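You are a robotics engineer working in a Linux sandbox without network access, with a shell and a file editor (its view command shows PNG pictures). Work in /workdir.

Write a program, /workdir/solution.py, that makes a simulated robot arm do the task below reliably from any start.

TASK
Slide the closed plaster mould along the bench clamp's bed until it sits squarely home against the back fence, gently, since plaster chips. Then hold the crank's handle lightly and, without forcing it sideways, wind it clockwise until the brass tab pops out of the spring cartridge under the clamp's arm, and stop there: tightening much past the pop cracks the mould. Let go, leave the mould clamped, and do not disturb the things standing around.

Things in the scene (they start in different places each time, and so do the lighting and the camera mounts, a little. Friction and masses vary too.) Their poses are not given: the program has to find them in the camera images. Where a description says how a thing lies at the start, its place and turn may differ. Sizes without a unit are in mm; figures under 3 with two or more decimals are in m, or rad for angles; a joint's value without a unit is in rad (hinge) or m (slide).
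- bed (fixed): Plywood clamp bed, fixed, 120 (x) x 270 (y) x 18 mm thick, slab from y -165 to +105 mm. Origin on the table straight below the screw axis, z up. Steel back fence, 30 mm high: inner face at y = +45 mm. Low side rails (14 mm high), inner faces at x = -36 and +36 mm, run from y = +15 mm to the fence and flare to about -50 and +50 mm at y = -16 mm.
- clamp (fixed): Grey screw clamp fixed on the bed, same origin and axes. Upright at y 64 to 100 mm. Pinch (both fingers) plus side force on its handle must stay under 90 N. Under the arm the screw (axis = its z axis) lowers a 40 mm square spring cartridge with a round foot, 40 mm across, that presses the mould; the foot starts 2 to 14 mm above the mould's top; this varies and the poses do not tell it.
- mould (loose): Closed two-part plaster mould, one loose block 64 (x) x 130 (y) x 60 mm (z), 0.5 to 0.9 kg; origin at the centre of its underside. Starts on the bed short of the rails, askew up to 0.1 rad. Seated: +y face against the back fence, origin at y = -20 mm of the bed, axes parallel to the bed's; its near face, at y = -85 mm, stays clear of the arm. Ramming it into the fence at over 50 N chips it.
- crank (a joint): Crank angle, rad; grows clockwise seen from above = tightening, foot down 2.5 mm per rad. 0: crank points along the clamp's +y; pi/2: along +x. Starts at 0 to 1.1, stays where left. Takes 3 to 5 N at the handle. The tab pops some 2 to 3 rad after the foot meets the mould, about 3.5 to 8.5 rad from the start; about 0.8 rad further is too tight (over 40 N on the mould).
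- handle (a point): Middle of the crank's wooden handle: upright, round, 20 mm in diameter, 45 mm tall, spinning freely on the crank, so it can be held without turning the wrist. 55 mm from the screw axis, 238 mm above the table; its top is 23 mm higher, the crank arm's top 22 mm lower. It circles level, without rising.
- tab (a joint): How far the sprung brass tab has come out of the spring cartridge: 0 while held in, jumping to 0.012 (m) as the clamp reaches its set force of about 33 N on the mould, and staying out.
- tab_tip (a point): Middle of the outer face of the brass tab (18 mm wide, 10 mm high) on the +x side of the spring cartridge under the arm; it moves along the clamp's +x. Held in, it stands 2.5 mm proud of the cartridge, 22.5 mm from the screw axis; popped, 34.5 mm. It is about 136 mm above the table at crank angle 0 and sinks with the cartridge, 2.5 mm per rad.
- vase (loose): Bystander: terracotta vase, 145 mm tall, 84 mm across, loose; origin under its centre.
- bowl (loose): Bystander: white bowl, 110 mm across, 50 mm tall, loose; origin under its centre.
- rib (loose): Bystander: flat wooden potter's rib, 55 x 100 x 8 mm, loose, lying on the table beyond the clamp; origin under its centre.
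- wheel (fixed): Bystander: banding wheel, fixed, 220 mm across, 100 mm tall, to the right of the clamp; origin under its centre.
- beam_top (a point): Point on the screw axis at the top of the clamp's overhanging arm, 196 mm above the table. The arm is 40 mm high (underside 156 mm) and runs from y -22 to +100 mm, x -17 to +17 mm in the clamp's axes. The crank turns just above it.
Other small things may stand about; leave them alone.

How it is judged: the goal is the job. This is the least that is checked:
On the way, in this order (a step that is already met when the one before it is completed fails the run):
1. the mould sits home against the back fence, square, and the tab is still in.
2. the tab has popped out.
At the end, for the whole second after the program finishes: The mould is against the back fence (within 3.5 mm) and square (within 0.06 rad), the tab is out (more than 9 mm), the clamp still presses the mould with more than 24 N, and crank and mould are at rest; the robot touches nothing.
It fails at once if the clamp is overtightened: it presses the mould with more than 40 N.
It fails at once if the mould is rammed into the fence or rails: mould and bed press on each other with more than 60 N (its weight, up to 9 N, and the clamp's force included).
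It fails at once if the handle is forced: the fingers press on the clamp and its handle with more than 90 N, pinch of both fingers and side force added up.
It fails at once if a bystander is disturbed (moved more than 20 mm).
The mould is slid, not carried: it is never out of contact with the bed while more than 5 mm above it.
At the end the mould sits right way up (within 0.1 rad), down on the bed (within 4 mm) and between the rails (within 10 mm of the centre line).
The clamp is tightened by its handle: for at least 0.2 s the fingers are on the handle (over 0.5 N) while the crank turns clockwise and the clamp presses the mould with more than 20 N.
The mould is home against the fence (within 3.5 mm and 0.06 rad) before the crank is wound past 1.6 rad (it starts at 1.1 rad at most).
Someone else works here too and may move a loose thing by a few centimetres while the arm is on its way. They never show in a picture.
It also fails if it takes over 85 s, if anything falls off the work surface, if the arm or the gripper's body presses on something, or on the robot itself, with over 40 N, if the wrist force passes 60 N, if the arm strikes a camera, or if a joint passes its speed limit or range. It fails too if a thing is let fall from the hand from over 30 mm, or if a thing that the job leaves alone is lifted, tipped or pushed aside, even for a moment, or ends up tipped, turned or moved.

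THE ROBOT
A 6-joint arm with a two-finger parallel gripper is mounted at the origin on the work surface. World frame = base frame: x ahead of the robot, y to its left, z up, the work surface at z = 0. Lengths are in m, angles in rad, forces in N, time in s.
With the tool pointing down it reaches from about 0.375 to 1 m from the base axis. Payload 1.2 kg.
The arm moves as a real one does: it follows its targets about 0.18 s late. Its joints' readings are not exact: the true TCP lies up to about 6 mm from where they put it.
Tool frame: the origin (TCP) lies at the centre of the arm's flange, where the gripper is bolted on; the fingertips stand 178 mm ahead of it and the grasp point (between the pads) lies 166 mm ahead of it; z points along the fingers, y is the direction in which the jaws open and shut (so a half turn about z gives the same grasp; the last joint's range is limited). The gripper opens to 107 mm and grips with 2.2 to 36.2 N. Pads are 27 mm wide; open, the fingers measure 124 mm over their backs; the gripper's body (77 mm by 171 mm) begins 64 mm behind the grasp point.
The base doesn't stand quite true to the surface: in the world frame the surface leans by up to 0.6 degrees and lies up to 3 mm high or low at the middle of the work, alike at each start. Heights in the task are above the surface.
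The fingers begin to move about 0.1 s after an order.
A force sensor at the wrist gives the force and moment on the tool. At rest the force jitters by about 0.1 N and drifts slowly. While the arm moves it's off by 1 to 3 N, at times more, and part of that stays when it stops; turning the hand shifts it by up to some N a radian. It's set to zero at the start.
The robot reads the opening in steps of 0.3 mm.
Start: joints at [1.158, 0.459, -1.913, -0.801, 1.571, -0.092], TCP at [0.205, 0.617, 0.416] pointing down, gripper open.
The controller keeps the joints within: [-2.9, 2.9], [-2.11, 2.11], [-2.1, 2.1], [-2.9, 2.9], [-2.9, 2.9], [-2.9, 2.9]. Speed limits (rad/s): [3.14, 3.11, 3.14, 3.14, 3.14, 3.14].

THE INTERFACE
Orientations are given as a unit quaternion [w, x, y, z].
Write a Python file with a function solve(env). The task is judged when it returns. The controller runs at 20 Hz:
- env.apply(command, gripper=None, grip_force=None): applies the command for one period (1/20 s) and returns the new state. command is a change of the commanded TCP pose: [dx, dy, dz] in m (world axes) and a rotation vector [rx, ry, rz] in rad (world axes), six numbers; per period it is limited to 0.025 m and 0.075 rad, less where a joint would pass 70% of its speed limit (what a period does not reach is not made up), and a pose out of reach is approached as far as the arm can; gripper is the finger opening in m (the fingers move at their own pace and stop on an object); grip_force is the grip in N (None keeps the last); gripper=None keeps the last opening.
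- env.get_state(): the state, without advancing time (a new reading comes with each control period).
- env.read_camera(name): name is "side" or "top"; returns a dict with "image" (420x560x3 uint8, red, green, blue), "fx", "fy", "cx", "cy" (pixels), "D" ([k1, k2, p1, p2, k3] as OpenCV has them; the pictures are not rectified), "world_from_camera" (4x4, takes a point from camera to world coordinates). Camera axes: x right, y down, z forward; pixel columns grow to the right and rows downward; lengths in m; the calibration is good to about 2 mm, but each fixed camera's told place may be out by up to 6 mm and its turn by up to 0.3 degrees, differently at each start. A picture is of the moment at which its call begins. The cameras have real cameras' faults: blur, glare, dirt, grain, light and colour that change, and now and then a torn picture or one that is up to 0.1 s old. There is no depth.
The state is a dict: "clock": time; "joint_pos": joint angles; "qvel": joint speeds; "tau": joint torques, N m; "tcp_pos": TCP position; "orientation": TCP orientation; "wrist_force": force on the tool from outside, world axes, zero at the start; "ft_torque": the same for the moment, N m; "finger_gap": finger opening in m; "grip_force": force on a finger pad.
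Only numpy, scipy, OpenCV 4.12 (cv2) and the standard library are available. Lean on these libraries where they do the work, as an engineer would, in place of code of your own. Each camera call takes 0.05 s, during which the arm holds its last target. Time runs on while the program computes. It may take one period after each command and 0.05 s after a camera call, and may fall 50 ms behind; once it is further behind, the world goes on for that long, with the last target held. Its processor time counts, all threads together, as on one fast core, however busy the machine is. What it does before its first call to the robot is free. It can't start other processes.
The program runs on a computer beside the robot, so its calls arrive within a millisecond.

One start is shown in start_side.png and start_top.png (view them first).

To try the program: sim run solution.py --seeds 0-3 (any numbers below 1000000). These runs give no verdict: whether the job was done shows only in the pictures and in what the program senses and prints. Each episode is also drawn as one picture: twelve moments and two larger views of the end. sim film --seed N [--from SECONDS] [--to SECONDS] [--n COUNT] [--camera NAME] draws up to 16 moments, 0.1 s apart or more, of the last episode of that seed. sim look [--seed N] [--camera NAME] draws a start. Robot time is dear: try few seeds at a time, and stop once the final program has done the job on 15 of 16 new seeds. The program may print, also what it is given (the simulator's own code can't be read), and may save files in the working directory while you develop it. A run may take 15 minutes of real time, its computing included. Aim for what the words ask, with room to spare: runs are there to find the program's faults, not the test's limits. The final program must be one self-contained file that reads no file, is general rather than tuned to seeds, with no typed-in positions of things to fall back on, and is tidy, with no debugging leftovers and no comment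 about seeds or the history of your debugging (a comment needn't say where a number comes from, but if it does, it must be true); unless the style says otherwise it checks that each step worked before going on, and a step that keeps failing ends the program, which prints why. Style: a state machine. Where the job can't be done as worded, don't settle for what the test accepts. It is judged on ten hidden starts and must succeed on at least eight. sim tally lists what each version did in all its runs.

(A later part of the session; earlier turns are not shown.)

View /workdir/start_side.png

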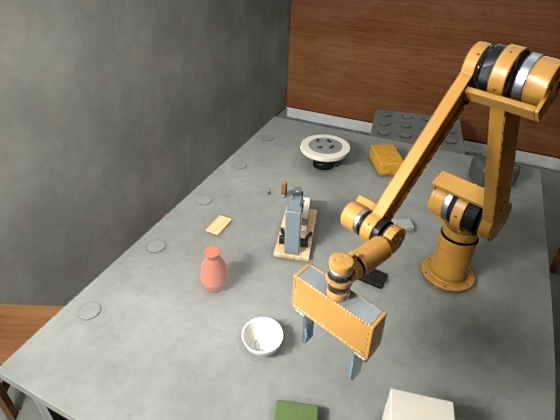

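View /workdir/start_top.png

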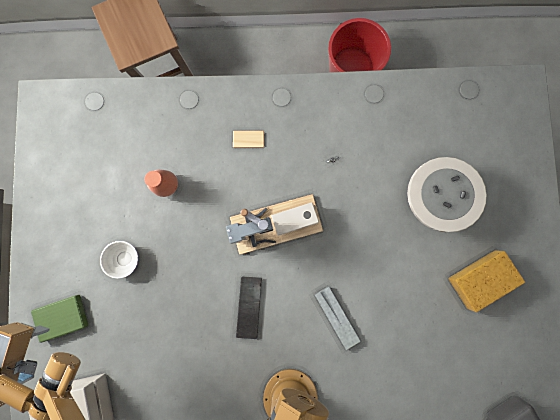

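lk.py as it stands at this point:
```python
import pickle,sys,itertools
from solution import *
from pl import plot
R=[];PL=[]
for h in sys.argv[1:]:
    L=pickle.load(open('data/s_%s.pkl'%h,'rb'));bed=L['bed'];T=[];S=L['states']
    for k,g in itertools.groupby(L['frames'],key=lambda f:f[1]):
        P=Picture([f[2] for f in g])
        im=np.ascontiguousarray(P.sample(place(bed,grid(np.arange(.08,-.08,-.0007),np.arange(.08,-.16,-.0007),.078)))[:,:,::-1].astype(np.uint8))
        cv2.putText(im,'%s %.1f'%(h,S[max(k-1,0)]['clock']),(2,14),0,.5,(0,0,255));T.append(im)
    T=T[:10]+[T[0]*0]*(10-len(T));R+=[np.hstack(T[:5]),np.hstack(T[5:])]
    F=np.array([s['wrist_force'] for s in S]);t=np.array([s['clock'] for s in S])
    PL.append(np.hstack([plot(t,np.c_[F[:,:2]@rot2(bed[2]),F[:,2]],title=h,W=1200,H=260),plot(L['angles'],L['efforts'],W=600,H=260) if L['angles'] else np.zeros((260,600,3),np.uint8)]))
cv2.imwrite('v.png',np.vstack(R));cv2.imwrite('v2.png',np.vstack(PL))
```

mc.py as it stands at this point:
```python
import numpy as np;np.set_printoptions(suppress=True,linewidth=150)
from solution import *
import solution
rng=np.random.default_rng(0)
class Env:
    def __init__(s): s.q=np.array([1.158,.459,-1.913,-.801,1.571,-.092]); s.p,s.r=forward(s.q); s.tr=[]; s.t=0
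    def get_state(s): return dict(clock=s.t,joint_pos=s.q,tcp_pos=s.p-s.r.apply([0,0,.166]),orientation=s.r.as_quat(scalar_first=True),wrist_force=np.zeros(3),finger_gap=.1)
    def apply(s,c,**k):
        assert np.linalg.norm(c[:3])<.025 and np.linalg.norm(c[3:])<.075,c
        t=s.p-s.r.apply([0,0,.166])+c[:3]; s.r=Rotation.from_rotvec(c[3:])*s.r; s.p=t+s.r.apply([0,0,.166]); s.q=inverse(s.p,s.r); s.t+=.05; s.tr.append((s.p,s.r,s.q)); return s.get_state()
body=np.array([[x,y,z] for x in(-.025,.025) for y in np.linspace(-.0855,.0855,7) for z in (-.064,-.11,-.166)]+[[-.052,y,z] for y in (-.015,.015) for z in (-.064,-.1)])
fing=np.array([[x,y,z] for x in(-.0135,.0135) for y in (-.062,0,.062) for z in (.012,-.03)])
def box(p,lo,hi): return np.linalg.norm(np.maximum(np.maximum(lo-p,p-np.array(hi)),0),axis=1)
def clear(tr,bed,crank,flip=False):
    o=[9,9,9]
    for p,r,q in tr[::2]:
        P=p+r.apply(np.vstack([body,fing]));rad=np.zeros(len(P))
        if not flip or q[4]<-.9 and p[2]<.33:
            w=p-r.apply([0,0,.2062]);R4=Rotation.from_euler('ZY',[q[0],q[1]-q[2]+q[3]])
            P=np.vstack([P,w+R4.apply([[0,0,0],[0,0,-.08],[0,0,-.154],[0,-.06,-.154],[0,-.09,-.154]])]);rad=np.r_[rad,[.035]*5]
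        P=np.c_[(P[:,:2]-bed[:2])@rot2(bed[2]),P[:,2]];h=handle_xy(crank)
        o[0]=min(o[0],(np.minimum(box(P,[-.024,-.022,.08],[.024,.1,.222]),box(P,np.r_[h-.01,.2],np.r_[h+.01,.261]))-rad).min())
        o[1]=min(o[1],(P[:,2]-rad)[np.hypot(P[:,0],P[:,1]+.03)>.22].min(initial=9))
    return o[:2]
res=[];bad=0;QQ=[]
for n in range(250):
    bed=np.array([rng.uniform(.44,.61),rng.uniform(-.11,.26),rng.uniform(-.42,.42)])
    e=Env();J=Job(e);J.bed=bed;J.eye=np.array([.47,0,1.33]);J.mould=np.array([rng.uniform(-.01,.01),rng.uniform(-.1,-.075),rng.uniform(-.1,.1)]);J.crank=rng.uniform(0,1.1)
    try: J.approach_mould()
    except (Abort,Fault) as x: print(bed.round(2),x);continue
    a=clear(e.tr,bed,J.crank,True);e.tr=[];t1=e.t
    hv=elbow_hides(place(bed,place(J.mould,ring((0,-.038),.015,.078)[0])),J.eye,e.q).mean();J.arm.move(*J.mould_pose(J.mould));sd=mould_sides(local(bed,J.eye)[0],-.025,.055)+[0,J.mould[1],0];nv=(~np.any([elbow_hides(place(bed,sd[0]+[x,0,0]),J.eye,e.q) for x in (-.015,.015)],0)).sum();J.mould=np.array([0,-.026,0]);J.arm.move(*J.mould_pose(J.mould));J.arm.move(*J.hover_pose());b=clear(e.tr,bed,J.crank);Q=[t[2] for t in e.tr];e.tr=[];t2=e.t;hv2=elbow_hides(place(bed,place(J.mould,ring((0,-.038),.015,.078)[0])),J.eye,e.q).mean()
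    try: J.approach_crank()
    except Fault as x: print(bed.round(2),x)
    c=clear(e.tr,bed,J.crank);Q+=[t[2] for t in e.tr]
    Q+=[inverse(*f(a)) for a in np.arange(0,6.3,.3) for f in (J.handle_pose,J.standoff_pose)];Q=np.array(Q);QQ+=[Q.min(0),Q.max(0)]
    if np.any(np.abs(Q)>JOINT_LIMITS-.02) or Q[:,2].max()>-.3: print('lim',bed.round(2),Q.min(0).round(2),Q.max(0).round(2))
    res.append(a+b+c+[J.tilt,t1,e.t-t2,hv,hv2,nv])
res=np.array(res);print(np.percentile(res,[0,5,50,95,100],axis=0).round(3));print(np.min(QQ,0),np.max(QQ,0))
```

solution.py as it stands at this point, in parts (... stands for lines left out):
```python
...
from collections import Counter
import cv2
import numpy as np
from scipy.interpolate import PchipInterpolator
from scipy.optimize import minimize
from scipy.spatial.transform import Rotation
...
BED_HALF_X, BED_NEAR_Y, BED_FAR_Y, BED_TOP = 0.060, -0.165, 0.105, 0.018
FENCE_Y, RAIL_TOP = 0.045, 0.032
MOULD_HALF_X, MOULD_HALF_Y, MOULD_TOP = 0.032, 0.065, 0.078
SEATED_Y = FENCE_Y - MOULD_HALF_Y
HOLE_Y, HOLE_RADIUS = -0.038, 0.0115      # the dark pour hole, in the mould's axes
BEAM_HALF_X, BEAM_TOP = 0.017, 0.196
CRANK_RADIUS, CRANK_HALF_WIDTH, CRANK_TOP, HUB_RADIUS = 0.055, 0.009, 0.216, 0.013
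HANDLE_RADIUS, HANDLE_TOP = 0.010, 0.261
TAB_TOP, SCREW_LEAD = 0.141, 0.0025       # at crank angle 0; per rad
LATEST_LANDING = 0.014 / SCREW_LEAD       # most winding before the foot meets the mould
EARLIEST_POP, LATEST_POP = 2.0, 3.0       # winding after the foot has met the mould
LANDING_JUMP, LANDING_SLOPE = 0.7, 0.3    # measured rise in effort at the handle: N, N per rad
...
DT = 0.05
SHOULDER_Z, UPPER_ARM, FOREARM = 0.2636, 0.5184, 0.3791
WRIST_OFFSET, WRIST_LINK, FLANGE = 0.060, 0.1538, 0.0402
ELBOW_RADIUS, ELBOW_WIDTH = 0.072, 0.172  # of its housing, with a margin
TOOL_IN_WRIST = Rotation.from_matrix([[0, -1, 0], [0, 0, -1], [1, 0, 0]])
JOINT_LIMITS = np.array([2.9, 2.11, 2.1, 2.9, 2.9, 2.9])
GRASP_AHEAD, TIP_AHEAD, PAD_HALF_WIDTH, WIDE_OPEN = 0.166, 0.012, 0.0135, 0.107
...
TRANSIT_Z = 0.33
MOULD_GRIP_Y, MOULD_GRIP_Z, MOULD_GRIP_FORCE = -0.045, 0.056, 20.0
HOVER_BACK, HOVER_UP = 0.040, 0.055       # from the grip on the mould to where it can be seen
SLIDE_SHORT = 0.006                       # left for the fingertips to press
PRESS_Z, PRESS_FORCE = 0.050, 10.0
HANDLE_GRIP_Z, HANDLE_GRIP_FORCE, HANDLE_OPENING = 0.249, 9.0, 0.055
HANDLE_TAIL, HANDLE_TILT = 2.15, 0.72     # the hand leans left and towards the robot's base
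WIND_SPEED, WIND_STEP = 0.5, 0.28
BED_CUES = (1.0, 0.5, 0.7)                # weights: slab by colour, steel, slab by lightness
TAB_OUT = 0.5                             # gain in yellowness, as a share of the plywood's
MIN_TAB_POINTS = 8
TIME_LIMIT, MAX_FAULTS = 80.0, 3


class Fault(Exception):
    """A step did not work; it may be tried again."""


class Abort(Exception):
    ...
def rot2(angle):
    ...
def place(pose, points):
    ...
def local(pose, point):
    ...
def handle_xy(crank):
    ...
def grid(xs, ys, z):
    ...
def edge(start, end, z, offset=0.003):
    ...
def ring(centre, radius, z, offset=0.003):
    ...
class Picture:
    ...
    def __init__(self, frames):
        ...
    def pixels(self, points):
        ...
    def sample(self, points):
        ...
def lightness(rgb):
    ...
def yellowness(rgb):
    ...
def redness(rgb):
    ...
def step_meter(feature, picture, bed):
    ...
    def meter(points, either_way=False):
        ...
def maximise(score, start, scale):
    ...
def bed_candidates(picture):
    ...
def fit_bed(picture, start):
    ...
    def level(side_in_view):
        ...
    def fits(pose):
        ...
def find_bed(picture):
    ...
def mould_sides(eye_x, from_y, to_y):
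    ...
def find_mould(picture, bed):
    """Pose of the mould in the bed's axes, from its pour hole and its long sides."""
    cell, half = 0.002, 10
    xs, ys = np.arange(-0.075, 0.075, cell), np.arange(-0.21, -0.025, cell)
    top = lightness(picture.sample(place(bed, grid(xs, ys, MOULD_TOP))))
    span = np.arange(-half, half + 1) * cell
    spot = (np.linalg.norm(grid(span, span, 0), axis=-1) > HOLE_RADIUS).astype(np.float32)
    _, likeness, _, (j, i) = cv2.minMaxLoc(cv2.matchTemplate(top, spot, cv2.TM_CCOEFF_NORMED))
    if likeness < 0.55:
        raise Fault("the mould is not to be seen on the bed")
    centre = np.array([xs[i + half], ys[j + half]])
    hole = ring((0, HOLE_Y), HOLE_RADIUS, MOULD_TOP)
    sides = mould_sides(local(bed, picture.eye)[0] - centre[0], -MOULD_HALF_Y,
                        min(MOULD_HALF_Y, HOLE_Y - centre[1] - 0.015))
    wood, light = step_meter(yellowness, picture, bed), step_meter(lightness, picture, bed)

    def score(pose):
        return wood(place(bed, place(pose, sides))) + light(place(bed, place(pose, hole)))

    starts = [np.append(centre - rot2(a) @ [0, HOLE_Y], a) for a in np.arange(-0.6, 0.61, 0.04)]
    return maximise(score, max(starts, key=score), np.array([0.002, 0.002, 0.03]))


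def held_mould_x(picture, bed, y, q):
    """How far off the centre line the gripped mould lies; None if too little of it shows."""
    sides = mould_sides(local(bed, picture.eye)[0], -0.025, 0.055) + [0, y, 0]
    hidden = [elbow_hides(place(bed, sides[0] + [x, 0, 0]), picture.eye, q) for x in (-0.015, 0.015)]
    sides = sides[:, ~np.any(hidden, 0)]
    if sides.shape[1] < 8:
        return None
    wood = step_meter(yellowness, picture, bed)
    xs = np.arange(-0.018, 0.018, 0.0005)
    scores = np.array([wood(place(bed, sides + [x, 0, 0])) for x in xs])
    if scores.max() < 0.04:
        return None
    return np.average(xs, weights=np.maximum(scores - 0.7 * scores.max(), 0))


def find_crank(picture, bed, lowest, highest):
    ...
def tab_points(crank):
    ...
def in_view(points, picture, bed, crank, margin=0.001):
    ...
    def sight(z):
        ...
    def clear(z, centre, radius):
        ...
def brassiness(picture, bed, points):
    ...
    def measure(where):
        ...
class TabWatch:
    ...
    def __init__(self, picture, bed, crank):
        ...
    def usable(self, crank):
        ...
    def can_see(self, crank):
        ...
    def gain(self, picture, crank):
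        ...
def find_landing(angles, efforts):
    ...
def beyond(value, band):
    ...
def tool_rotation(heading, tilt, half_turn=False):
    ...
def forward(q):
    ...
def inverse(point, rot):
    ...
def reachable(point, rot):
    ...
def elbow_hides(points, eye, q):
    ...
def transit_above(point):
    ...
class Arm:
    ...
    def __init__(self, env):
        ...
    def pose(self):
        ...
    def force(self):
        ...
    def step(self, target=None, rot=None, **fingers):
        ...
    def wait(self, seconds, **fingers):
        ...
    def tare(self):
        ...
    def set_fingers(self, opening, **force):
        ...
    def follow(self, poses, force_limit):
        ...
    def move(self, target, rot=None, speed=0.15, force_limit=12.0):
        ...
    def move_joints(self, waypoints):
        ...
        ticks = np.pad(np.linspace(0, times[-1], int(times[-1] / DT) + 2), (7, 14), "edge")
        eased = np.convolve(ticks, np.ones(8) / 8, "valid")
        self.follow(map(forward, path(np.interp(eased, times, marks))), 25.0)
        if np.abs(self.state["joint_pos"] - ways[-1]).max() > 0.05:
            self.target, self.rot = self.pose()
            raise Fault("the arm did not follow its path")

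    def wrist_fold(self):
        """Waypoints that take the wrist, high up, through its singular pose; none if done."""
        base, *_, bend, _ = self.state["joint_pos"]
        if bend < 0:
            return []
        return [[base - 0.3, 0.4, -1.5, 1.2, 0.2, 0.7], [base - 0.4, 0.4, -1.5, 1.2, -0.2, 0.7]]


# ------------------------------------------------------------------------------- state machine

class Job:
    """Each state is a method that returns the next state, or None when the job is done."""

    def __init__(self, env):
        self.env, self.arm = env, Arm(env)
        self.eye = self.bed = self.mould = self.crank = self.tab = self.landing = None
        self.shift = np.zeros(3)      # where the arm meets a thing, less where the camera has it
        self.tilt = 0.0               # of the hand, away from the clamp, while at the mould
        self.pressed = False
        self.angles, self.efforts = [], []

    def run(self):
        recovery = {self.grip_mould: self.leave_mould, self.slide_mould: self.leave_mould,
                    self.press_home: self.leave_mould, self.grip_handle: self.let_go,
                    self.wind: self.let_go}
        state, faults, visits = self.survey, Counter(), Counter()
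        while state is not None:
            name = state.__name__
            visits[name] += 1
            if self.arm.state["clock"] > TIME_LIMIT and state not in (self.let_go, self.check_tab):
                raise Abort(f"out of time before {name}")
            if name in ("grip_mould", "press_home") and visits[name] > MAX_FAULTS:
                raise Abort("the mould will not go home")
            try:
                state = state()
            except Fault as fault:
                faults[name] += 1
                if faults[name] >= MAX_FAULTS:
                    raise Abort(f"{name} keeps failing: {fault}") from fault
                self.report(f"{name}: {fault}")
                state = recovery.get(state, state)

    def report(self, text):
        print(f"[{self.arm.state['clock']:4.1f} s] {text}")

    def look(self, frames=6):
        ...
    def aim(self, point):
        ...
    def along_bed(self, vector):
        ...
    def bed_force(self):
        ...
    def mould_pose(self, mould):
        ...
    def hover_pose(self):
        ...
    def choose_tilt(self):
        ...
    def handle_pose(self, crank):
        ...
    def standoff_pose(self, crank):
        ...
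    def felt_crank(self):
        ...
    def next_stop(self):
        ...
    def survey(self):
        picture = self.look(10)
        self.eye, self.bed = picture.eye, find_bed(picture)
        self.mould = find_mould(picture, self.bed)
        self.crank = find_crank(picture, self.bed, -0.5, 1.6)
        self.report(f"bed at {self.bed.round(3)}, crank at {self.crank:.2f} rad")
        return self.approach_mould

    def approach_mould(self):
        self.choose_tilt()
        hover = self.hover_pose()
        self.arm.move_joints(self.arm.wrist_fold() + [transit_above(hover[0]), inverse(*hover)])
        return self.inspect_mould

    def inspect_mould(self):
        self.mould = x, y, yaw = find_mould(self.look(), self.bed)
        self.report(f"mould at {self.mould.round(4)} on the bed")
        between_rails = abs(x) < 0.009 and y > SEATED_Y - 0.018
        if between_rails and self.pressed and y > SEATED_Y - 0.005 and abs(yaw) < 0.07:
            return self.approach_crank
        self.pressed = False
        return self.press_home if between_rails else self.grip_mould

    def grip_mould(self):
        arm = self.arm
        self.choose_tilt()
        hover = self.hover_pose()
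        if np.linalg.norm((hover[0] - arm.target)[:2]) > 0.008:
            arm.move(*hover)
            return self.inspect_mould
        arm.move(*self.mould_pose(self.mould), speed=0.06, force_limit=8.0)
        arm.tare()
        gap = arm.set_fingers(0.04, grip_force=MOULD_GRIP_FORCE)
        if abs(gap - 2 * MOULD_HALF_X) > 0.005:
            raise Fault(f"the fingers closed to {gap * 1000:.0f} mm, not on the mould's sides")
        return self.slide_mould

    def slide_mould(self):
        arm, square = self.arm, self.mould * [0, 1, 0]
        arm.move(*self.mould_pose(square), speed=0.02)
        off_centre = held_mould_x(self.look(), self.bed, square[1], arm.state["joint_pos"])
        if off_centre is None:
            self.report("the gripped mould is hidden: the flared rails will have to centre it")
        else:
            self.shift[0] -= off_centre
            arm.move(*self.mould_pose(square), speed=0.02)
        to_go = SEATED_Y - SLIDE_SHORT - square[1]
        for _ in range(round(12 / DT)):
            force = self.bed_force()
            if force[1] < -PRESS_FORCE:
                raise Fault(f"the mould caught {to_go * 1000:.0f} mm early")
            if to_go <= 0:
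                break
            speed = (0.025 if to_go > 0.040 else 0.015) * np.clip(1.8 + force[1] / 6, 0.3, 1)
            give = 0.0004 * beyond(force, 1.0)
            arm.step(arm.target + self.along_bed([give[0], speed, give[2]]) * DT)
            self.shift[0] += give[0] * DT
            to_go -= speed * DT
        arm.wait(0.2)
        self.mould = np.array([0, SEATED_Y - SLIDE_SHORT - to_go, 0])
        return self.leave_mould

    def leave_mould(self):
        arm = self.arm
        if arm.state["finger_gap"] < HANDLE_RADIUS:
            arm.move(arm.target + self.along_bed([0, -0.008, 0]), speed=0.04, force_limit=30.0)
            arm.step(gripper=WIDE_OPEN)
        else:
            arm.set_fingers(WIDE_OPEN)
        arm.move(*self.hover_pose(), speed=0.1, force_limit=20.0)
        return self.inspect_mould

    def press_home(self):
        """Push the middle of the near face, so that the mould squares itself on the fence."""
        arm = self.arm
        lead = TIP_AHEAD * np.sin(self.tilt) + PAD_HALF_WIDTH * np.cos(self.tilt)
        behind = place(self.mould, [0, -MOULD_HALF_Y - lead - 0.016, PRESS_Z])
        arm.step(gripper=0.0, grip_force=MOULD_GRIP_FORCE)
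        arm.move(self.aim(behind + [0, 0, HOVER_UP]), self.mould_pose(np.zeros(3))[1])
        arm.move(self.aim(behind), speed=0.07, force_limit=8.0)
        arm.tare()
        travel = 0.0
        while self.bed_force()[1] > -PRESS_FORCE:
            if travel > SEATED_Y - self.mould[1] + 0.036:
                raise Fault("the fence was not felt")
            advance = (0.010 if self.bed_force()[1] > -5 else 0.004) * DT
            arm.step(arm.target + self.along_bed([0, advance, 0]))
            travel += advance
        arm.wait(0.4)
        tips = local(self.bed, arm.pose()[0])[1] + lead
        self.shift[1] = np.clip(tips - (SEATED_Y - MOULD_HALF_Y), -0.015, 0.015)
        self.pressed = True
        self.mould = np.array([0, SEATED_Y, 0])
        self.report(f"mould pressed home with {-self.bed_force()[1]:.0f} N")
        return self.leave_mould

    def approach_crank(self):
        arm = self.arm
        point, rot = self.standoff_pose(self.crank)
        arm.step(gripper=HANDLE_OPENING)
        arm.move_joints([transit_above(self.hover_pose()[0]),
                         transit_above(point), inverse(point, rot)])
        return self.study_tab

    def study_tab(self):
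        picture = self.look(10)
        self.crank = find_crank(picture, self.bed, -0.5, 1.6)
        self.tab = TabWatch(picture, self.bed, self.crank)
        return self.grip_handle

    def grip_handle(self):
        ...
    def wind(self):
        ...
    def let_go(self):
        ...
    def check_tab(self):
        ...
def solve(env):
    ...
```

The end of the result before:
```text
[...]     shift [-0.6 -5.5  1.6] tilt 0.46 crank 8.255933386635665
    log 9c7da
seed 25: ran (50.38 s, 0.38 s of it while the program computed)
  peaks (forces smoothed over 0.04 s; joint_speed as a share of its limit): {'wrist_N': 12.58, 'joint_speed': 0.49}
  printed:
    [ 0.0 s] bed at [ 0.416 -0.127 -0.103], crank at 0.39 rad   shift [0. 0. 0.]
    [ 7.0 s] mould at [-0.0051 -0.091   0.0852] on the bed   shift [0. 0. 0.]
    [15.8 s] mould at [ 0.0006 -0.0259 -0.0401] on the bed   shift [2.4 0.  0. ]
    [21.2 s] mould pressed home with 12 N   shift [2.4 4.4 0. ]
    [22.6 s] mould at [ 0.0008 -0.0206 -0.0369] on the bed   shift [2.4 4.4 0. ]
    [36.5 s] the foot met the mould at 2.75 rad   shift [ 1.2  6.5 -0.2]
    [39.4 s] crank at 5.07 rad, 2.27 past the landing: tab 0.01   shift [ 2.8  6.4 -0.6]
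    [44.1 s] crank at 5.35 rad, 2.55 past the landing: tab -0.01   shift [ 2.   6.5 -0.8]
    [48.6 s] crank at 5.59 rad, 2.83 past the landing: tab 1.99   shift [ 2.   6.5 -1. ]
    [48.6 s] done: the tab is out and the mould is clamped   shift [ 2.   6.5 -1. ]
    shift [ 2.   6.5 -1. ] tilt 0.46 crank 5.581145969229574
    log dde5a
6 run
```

```bash
cd /workdir; python3 lk.py 6471e 395a8 9c7da dde5a; sim tally | tail -5
```

View /workdir/v.png

View /workdir/v2.png

```text
version 4, dev.py: 1 runs, on seeds 2; peak wrist force 18 N, highest fall 0 mm, largest shift of a thing to be left alone 0 mm
version 5, dev.py: 4 runs, on seeds 0,8-9,11; peak wrist force 20 N, highest fall 0 mm, largest shift of a thing to be left alone 0 mm
version 6, dev.py: 2 runs, on seeds 1,9; peak wrist force 12 N, highest fall 0 mm, largest shift of a thing to be left alone 0 mm
version 7, dev.py: 6 runs, on seeds 20-25; peak wrist force 13 N, highest fall 0 mm, largest shift of a thing to be left alone 0 mm
The program as it stands hasn't run.
```

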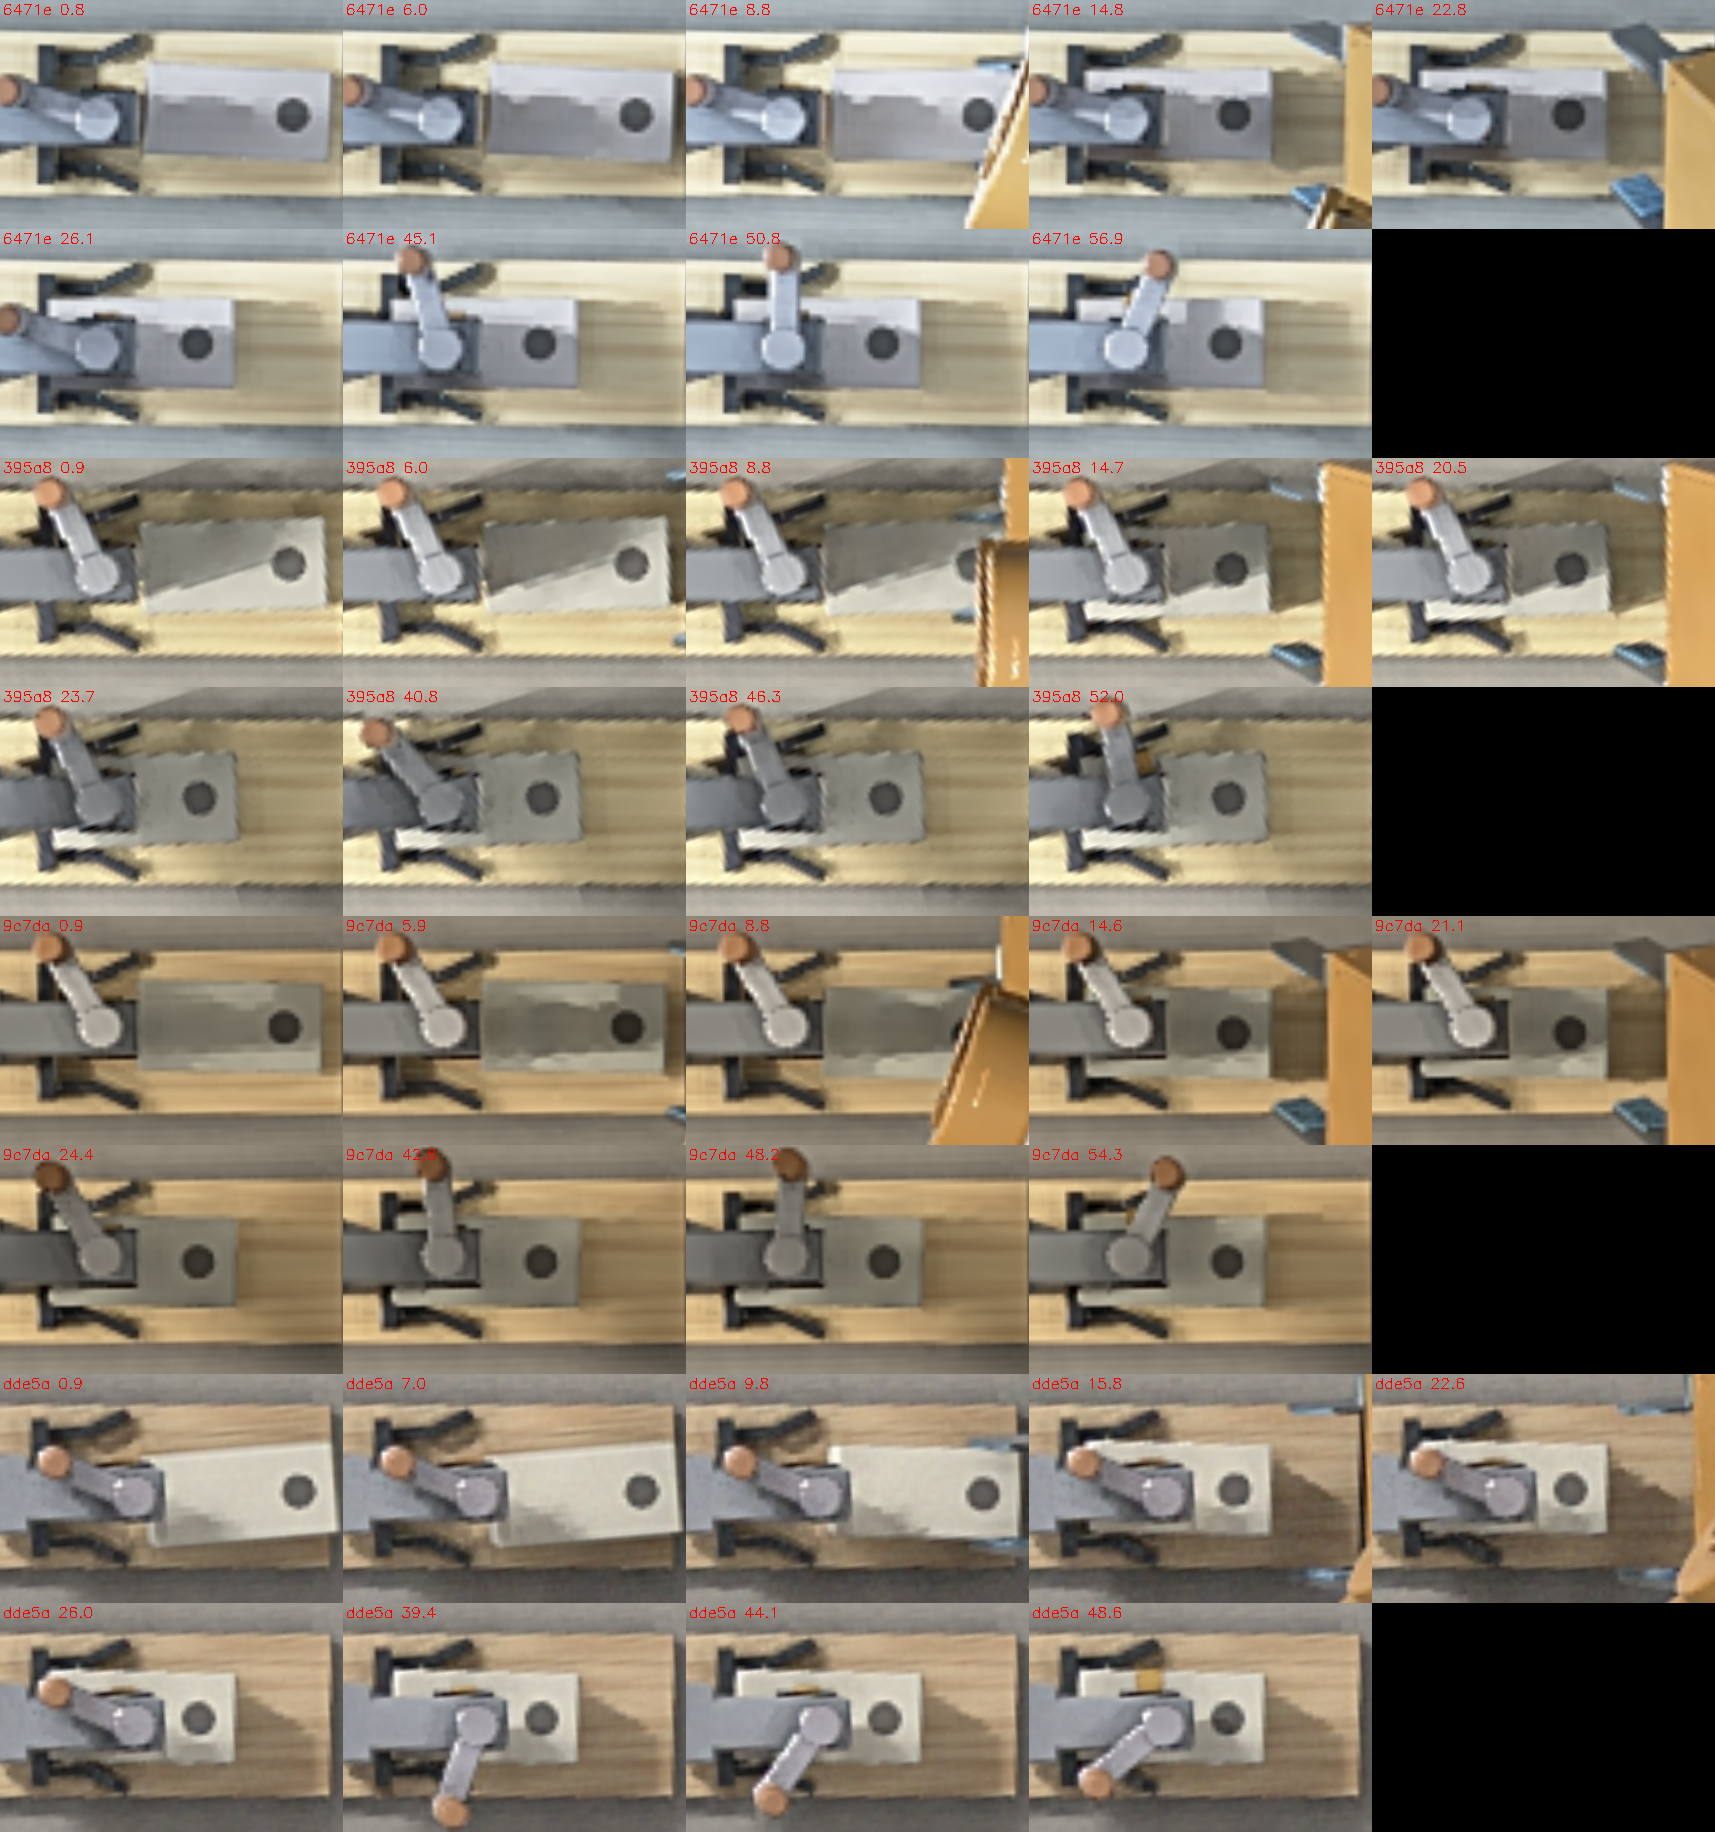

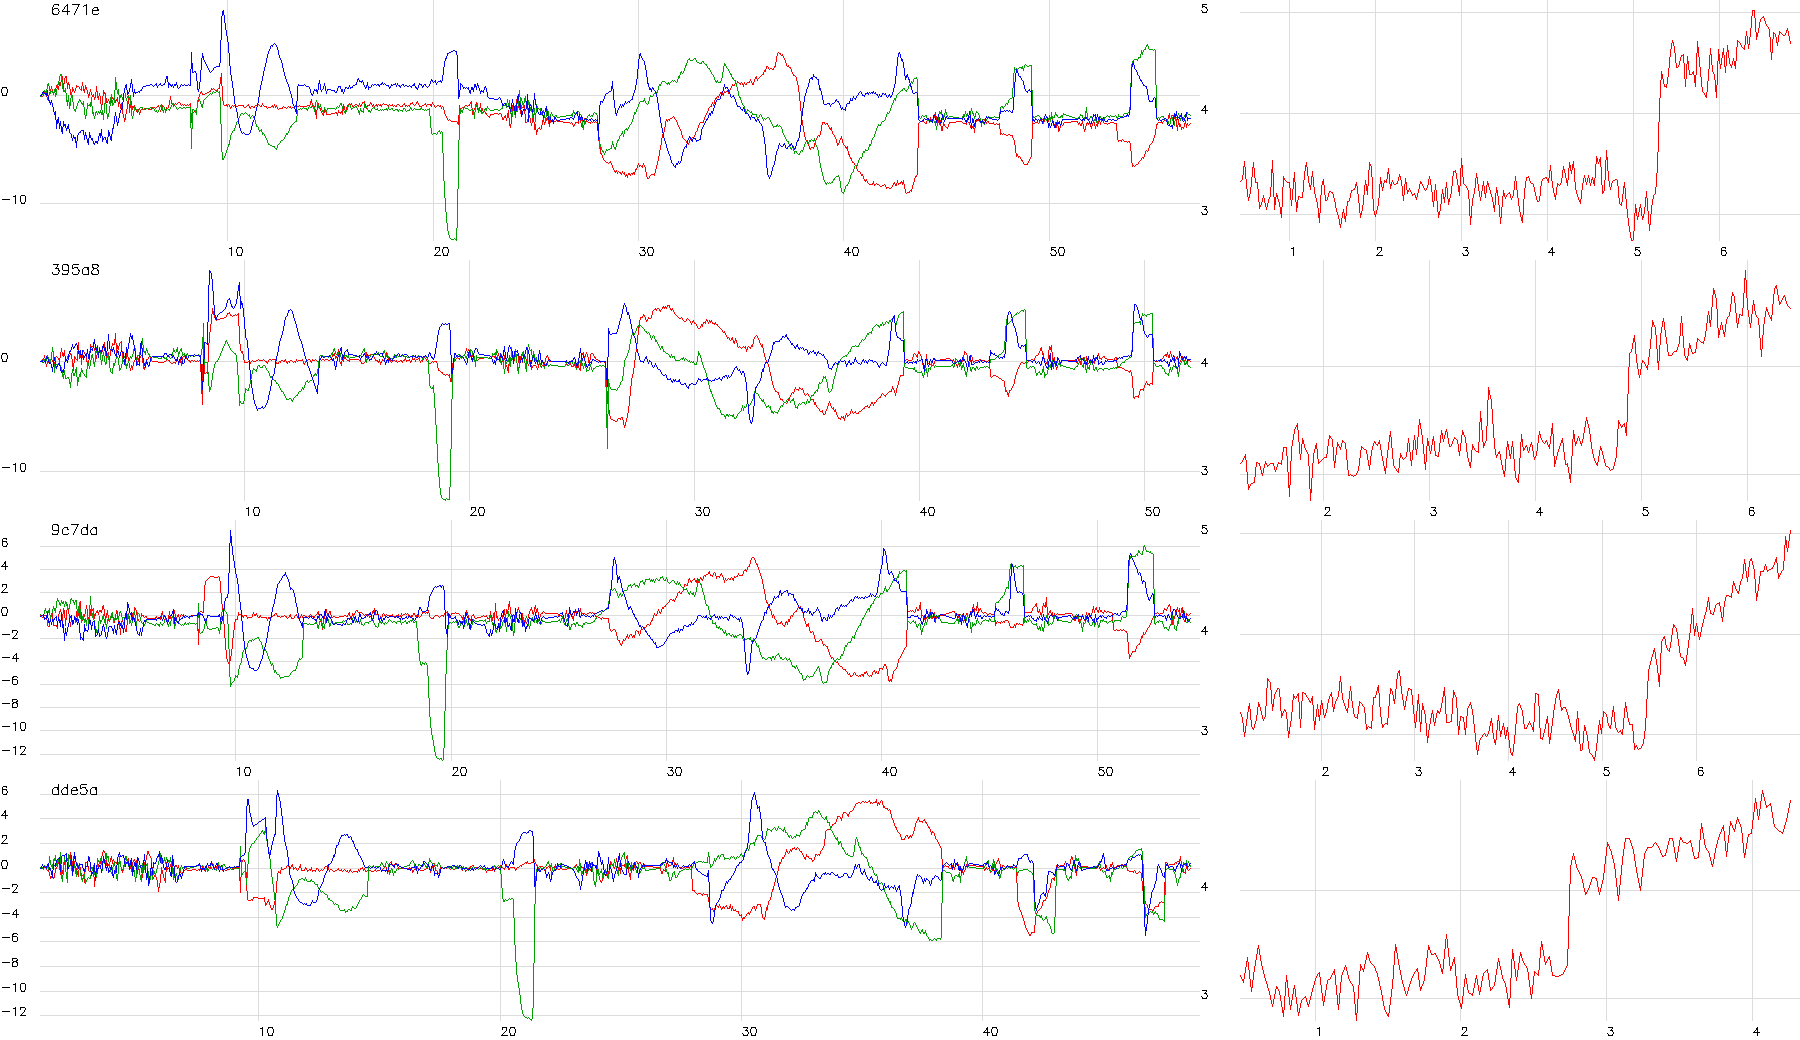

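```bash
cd /workdir; cat > t5.py <<'E'
import pickle,sys,itertools,glob
from solution import *
for f in glob.glob('data/s_*.pkl'):
    L=pickle.load(open(f,'rb'));bed=L['bed'];o=[];Ps=[]
    for k,g in itertools.groupby(L['frames'],key=lambda f:f[1]):
        P=Picture([f[2] for f in g]);Ps.append(P)
        top=lightness(P.sample(place(bed,grid(np.arange(-0.075,0.075,.002),np.arange(-0.21,-0.025,.002),MOULD_TOP))))
        span=np.arange(-10,11)*.002;spot=(np.linalg.norm(grid(span,span,0),axis=-1)>HOLE_RADIUS).astype(np.float32)
        o.append(cv2.matchTemplate(top,spot,cv2.TM_CCOEFF_NORMED).max())
    print(f,np.round(o,2),find_mould(Ps[-1],bed).round(4))
E
python3 t5.py
python3 - <<'E'
s=open('solution.py').read()
def rep(a,b,n=1):
    global s
    assert s.count(a)==n,(a,s.count(a)); s=s.replace(a,b)
a=s.index("    def wrist_fold");b=s.index("# ------------------------------------------------------------------------------- state")
s=s[:a]+'''    def way_up(self):
        """Waypoints to transit height; the first time, they fold the wrist under the forearm."""
        base, *_, bend, _ = self.state["joint_pos"]
        if bend < 0:
            return [transit_above(self.target)]
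        # The wrist is singular where its bend is zero, so the parallel joints rest meanwhile.
        return [[base - 0.3, 0.4, -1.5, 1.2, 0.2, 0.7], [base - 0.4, 0.4, -1.5, 1.2, -0.2, 0.7]]


'''+s[b:]
rep("self.arm.move_joints(self.arm.wrist_fold() + [","self.arm.step(gripper=WIDE_OPEN)\n        self.arm.move_joints(self.arm.way_up() + [")
rep('''        arm.move_joints([transit_above(self.hover_pose()[0]),
                         transit_above(point), inverse(point, rot)])''','''        arm.move_joints(arm.way_up() + [transit_above(point), inverse(point, rot)])''')
rep('''        recovery = {self.grip_mould: self.leave_mould, self.slide_mould: self.leave_mould,
                    self.press_home: self.leave_mould, self.grip_handle: self.let_go,
                    self.wind: self.let_go}''','''        recovery = {self.inspect_mould: self.stand_back, self.grip_mould: self.leave_mould,
                    self.slide_mould: self.leave_mould, self.press_home: self.leave_mould,
                    self.grip_handle: self.let_go, self.wind: self.let_go}''')
rep('''            if name in ("grip_mould", "press_home") and visits[name] > MAX_FAULTS:''','''            if state in (self.grip_mould, self.press_home) and visits[name] > MAX_VISITS:''')
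rep("TIME_LIMIT, MAX_FAULTS = 80.0, 3","TIME_LIMIT, MAX_FAULTS, MAX_VISITS = 79.0, 3, 5")
rep("self.arm.state['clock']:4.1f","self.env.get_state()['clock']:4.1f")
rep("self.pressed = False\n        self.angles","self.presses = 0\n        self.angles")
a=s.index("    def inspect_mould");b=s.index("    def grip_mould")
s=s[:a]+'''    def inspect_mould(self):
        self.mould = x, y, yaw = find_mould(self.look(), self.bed)
        self.report(f"mould at {self.mould.round(4)} on the bed")
        if abs(x) > 0.009 or y < SEATED_Y - 0.018:
            self.presses = 0
            return self.grip_mould
        square = abs(yaw) < (0.03 if self.presses < 2 else 0.06)
        if self.presses and square and is_home(self.mould):
            return self.approach_crank
        return self.press_home

    def stand_back(self):
        """Swing the arm clear of the bed to find the mould again."""
        aside = transit_above(self.hover_pose()[0]) - [0.3, 0, 0, 0, 0, 0]
        self.arm.move_joints(self.arm.way_up() + [aside])
        self.mould = find_mould(self.look(), self.bed)
        return self.approach_mould

'''+s[b:]
rep('''def held_mould_x''','''def is_home(mould):
    """Whether the mould is against the fence, as nearly as the camera can tell."""
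    return abs(mould[0]) < 0.009 and mould[1] > SEATED_Y - 0.005


def held_mould_x''')
rep("likeness < 0.55","likeness < 0.72")
a=s.index("    def slide_mould");b=s.index("    def leave_mould")
s=s[:a]+'''    def slide_mould(self):
        """Square and centre the gripped mould, then slide it to just short of the fence."""
        arm, start = self.arm, self.mould[1]
        self.mould = np.array([0, start, 0])
        arm.move(*self.mould_pose(self.mould), speed=0.02)
        off_centre = held_mould_x(self.look(), self.bed, start, arm.state["joint_pos"])
        if off_centre is None:
            self.report("the gripped mould is hidden: the flared rails will have to centre it")
        else:
            self.shift[0] -= off_centre
            arm.move(*self.mould_pose(self.mould), speed=0.02)
        while (to_go := SEATED_Y - SLIDE_SHORT - self.mould[1]) > 0:
            force = self.bed_force()
            if force[1] < -PRESS_FORCE:
                raise Fault(f"the mould caught {to_go * 1000:.0f} mm early")
            speed = (0.025 if to_go > 0.040 else 0.015) * np.clip(1.8 + force[1] / 6, 0.3, 1)
            velocity = np.array([0.0004 * beyond(force[0], 1.0), speed,
                                 0.0002 * beyond(force[2] - 1.0, 1.0)])
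            arm.step(arm.target + self.along_bed(velocity) * DT)
            self.shift[0] += velocity[0] * DT
            self.mould[1] += velocity[1] * DT
        arm.wait(0.2)
        return self.leave_mould

'''+s[b:]
rep('''        arm.wait(0.4)
        tips''','''        # Friction at the fingertips would hold the mould askew, so they ease its end sideways,
        # with too little force to turn it any further once it lies flat on the fence.
        wanted = np.array([2.0 * np.clip(self.mould[2] / 0.02, -1, 1), -PRESS_FORCE - 2, 0])
        for _ in range(round(2.5 / DT)):
            velocity = [0.0007, 0.0003, 0.0002] * np.clip(self.bed_force() - wanted, -4, 4)
            arm.step(arm.target + self.along_bed(velocity) * DT)
        tips''')
rep("self.pressed = True","self.presses += 1")
rep('"""Push the middle of the near face, so that the mould squares itself on the fence."""','"""Push the middle of the near face with closed fingertips until the fence is felt."""')
rep('''        picture = self.look(10)
        self.crank = find_crank(picture, self.bed, -0.5, 1.6)
        self.tab''','''        picture = self.look(10)
        self.mould = find_mould(picture, self.bed)
        if not is_home(self.mould):
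            self.report("the mould is no longer against the fence")
            return self.approach_mould
        self.crank = find_crank(picture, self.bed, -0.5, 1.6)
        self.tab''')
rep('''if arm.state["finger_gap"] < HANDLE_RADIUS:''','''if arm.state["finger_gap"] < 0.01:        # closed fingers back off before they open''')
open('solution.py','w').write(s)
s=open('mc.py').read()
s=s.replace("rng.uniform(.44,.61),rng.uniform(-.11,.26)","rng.uniform(.39,.62),rng.uniform(-.16,.27)")
open('mc.py','w').write(s)
E
python3 mc.py
cat > nudge.py <<'E'

_grip=Job.grip_mould
_first=[1]
def grip_mould(j):
    if not _first: return _grip(j)
    _first.pop(); old=j.mould.copy(); _grip(j); a=j.arm
    new=old+NUDGE
    a.move(*j.mould_pose(old+[0,min(NUDGE[1],0),0]),speed=.03,force_limit=25);a.move(*j.mould_pose(new),speed=.03,force_limit=25); a.set_fingers(WIDE_OPEN)
    a.move(a.target+[0,0,.06]); j.mould=old; a.move(*j.hover_pose()); print('staged nudge',new)
    return j.inspect_mould
Job.grip_mould=grip_mould
E
(cat solution.py; echo "NUDGE=np.array([.028,-.022,.12])"; cat nudge.py rec.py) > dev.py; sim run dev.py --seeds 21 | grep -v drawn
(cat solution.py; echo "NUDGE=np.array([-.015,-.04,-.1])"; cat nudge.py rec.py) > dev.py; sim run dev.py --seeds 1 | grep -v drawn
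```

```text
data/s_395a8.pkl [0.87 0.83 0.54 0.76 0.76 0.94 0.94 0.94 0.93] [ 0.0013 -0.0213  0.0346]
data/s_05a31.pkl [0.95 0.94 0.5  0.89 0.94 0.96 0.95 0.96 0.95] [-0.001  -0.0197 -0.0028]
data/s_9c7da.pkl [0.91 0.89 0.46 0.87 0.89 0.95 0.94 0.94 0.94] [-0.0014 -0.0204 -0.0123]
data/s_6471e.pkl [0.91 0.91 0.88 0.85 0.84 0.87 0.88 0.88 0.88] [ 0.0001 -0.0193  0.0015]
data/s_8cf2f.pkl [0.94 0.76 0.56 0.63 0.93 0.88 0.93 0.93 0.93 0.92] [ 0.0027 -0.0218  0.0166]
data/s_f5e20.pkl [0.96 0.96 0.94 0.73 0.71 0.77 0.79 0.8  0.79] [ 0.0002 -0.0204 -0.0027]
data/s_527d6.pkl [0.94 0.94 0.93 0.71 0.71 0.95 0.95 0.95 0.95] [ 0.0013 -0.0204  0.0088]
data/s_dde5a.pkl [0.93 0.92 0.94 0.9  0.89 0.91 0.87 0.86 0.86] [ 0.0002 -0.0207 -0.0206]
lim [ 0.41 -0.01 -0.06] [-0.73  0.16 -2.08  1.88 -1.97  0.85] [ 0.5   1.   -1.63  2.42 -0.85  1.5 ]
lim [ 0.39  0.05 -0.27] [-0.68  0.12 -2.1   1.87 -2.02  0.85] [ 0.66  0.94 -1.8   2.31 -0.85  1.52]
[ 0.43  0.19 -0.4 ] the mould is out of reach
lim [ 0.41  0.   -0.15] [-0.74  0.18 -2.08  1.88 -1.99  0.85] [ 0.53  0.97 -1.75  2.32 -0.85  1.5 ]
lim [ 0.4  -0.08  0.23] [-0.8   0.17 -2.08  1.88 -1.91  0.53] [ 0.32  1.09 -1.42  2.62 -0.85  1.5 ]
lim [ 0.4  -0.05 -0.36] [-0.92  0.16 -2.09  1.88 -2.01  0.85] [ 0.41  0.94 -1.78  2.31 -0.85  1.5 ]
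lim [ 0.39 -0.09  0.03] [-0.83  0.18 -2.09  1.88 -1.91  0.62] [ 0.31  1.08 -1.42  2.63 -0.85  1.5 ]
[ 0.4   0.26 -0.36] the mould is out of reach
lim [ 0.39 -0.1   0.26] [-0.81  0.15 -2.08  1.88 -1.9   0.5 ] [ 0.28  1.11 -1.37  2.66 -0.85  1.5 ]
lim [ 0.4  -0.07 -0.04] [-0.85  0.18 -2.09  1.88 -1.94  0.72] [ 0.35  1.05 -1.52  2.54 -0.85  1.5 ]
[[ 0.026  0.129  0.025  0.127  0.04   0.196  0.01   4.6    2.9    0.     0.     0.   ]
 [ 0.028  0.138  0.041  0.134  0.043  0.206  0.31   4.767  2.95   0.     0.     1.35 ]
 [ 0.051  0.164  0.042  0.159  0.05   0.241  0.46   5.45   3.     0.     0.    37.5  ]
 [ 0.097  0.187  0.043  0.184  0.072  0.268  0.46   6.35   3.283  0.     0.    56.   ]
 [ 0.112  0.238  0.044  0.226  0.072  0.274  0.46   6.55   3.35   0.     0.5   56.   ]]
[-0.9822213   0.11607944 -2.10422808  1.72831225 -2.36794892  0.24474848] [ 0.98388452  1.35353462 -0.53824426  2.86846278 -0.85151616  2.10151301]
seed 21: ran (65.73 s, 0.33 s of it while the program computed)
  peaks (forces smoothed over 0.04 s; joint_speed as a share of its limit): {'wrist_N': 12.65, 'joint_speed': 0.49}
  printed:
    [ 0.8 s] bed at [ 0.524  0.107 -0.329], crank at 1.09 rad   shift [0. 0. 0.]
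    [ 6.3 s] mould at [ 0.0049 -0.0841  0.035 ] on the bed   shift [0. 0. 0.]
    staged nudge [ 0.03292417 -0.10607102  0.15502411]
    [12.5 s] mould at [ 0.0371 -0.1049  0.1795] on the bed   shift [0. 0. 0.]
    [13.3 s] mould at [ 0.0372 -0.1049  0.1769] on the bed   shift [0. 0. 0.]
    [24.8 s] mould at [ 0.0014 -0.0231  0.0503] on the bed   shift [-2.  0.  0.]
    [30.9 s] mould pressed home with 11 N   shift [-2.  -5.1  0. ]
    [32.6 s] mould at [-0.0004 -0.0209  0.0173] on the bed   shift [-2.  -5.1  0. ]
    [49.4 s] the foot met the mould at 4.89 rad   shift [-3.4 -8.8 -0. ]
    [53.2 s] crank at 7.14 rad, 2.27 past the landing: tab -0.01   shift [-3.  -8.2  0.2]
    [58.7 s] crank at 7.43 rad, 2.54 past the landing: tab 0.00   shift [-2.9 -8.   0.5]
    [64.4 s] crank at 7.71 rad, 2.80 past the landing: tab 1.54   shift [-3.1 -8.1  0.9]
    [64.4 s] done: the tab is out and the mould is clamped   shift [-3.1 -8.1  0.9]
    shift [-3.1 -8.1  0.9] tilt 0.46 crank 7.682822343584181
    log 395a8
1 run
seed 1: ran (61.78 s, 0.33 s of it while the program computed)
  peaks (forces smoothed over 0.04 s; joint_speed as a share of its limit): {'wrist_N': 11.91, 'joint_speed': 0.5}
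  printed:
    [ 0.8 s] bed at [0.592 0.23  0.358], crank at 0.33 rad   shift [0. 0. 0.]
    [ 5.9 s] mould at [ 0.0002 -0.094   0.0063] on the bed   shift [0. 0. 0.]
    staged nudge [-0.01482382 -0.13396733 -0.093663  ]
    [13.1 s] mould at [-0.0172 -0.1338 -0.1171] on the bed   shift [0. 0. 0.]
    [14.0 s] mould at [-0.0171 -0.1338 -0.1238] on the bed   shift [0. 0. 0.]
    [25.9 s] mould at [-0.0001 -0.0238 -0.0207] on the bed   shift [1.3 0.  0. ]
    [32.7 s] mould pressed home with 12 N   shift [ 1.3 -4.3  0. ]
    [34.6 s] mould at [ 0.0004 -0.0193  0.0099] on the bed   shift [ 1.3 -4.3  0. ]
    [48.1 s] the foot met the mould at 2.73 rad   shift [-0.8 -1.  -0.4]
    [51.5 s] crank at 5.03 rad, 2.26 past the landing: tab -0.01   shift [ 1.2 -1.2 -0.4]
    [56.0 s] crank at 5.28 rad, 2.54 past the landing: tab -0.01   shift [ 0.4 -1.1 -0.4]
    [60.5 s] crank at 5.52 rad, 2.79 past the landing: tab 0.66   shift [-0.1 -0.7 -0.4]
    [60.5 s] done: the tab is out and the mould is clamped   shift [-0.1 -0.7 -0.4]
    shift [-0.1 -0.7 -0.4] tilt 0.46 crank 5.523108097130461
    log 05a31
1 run
```

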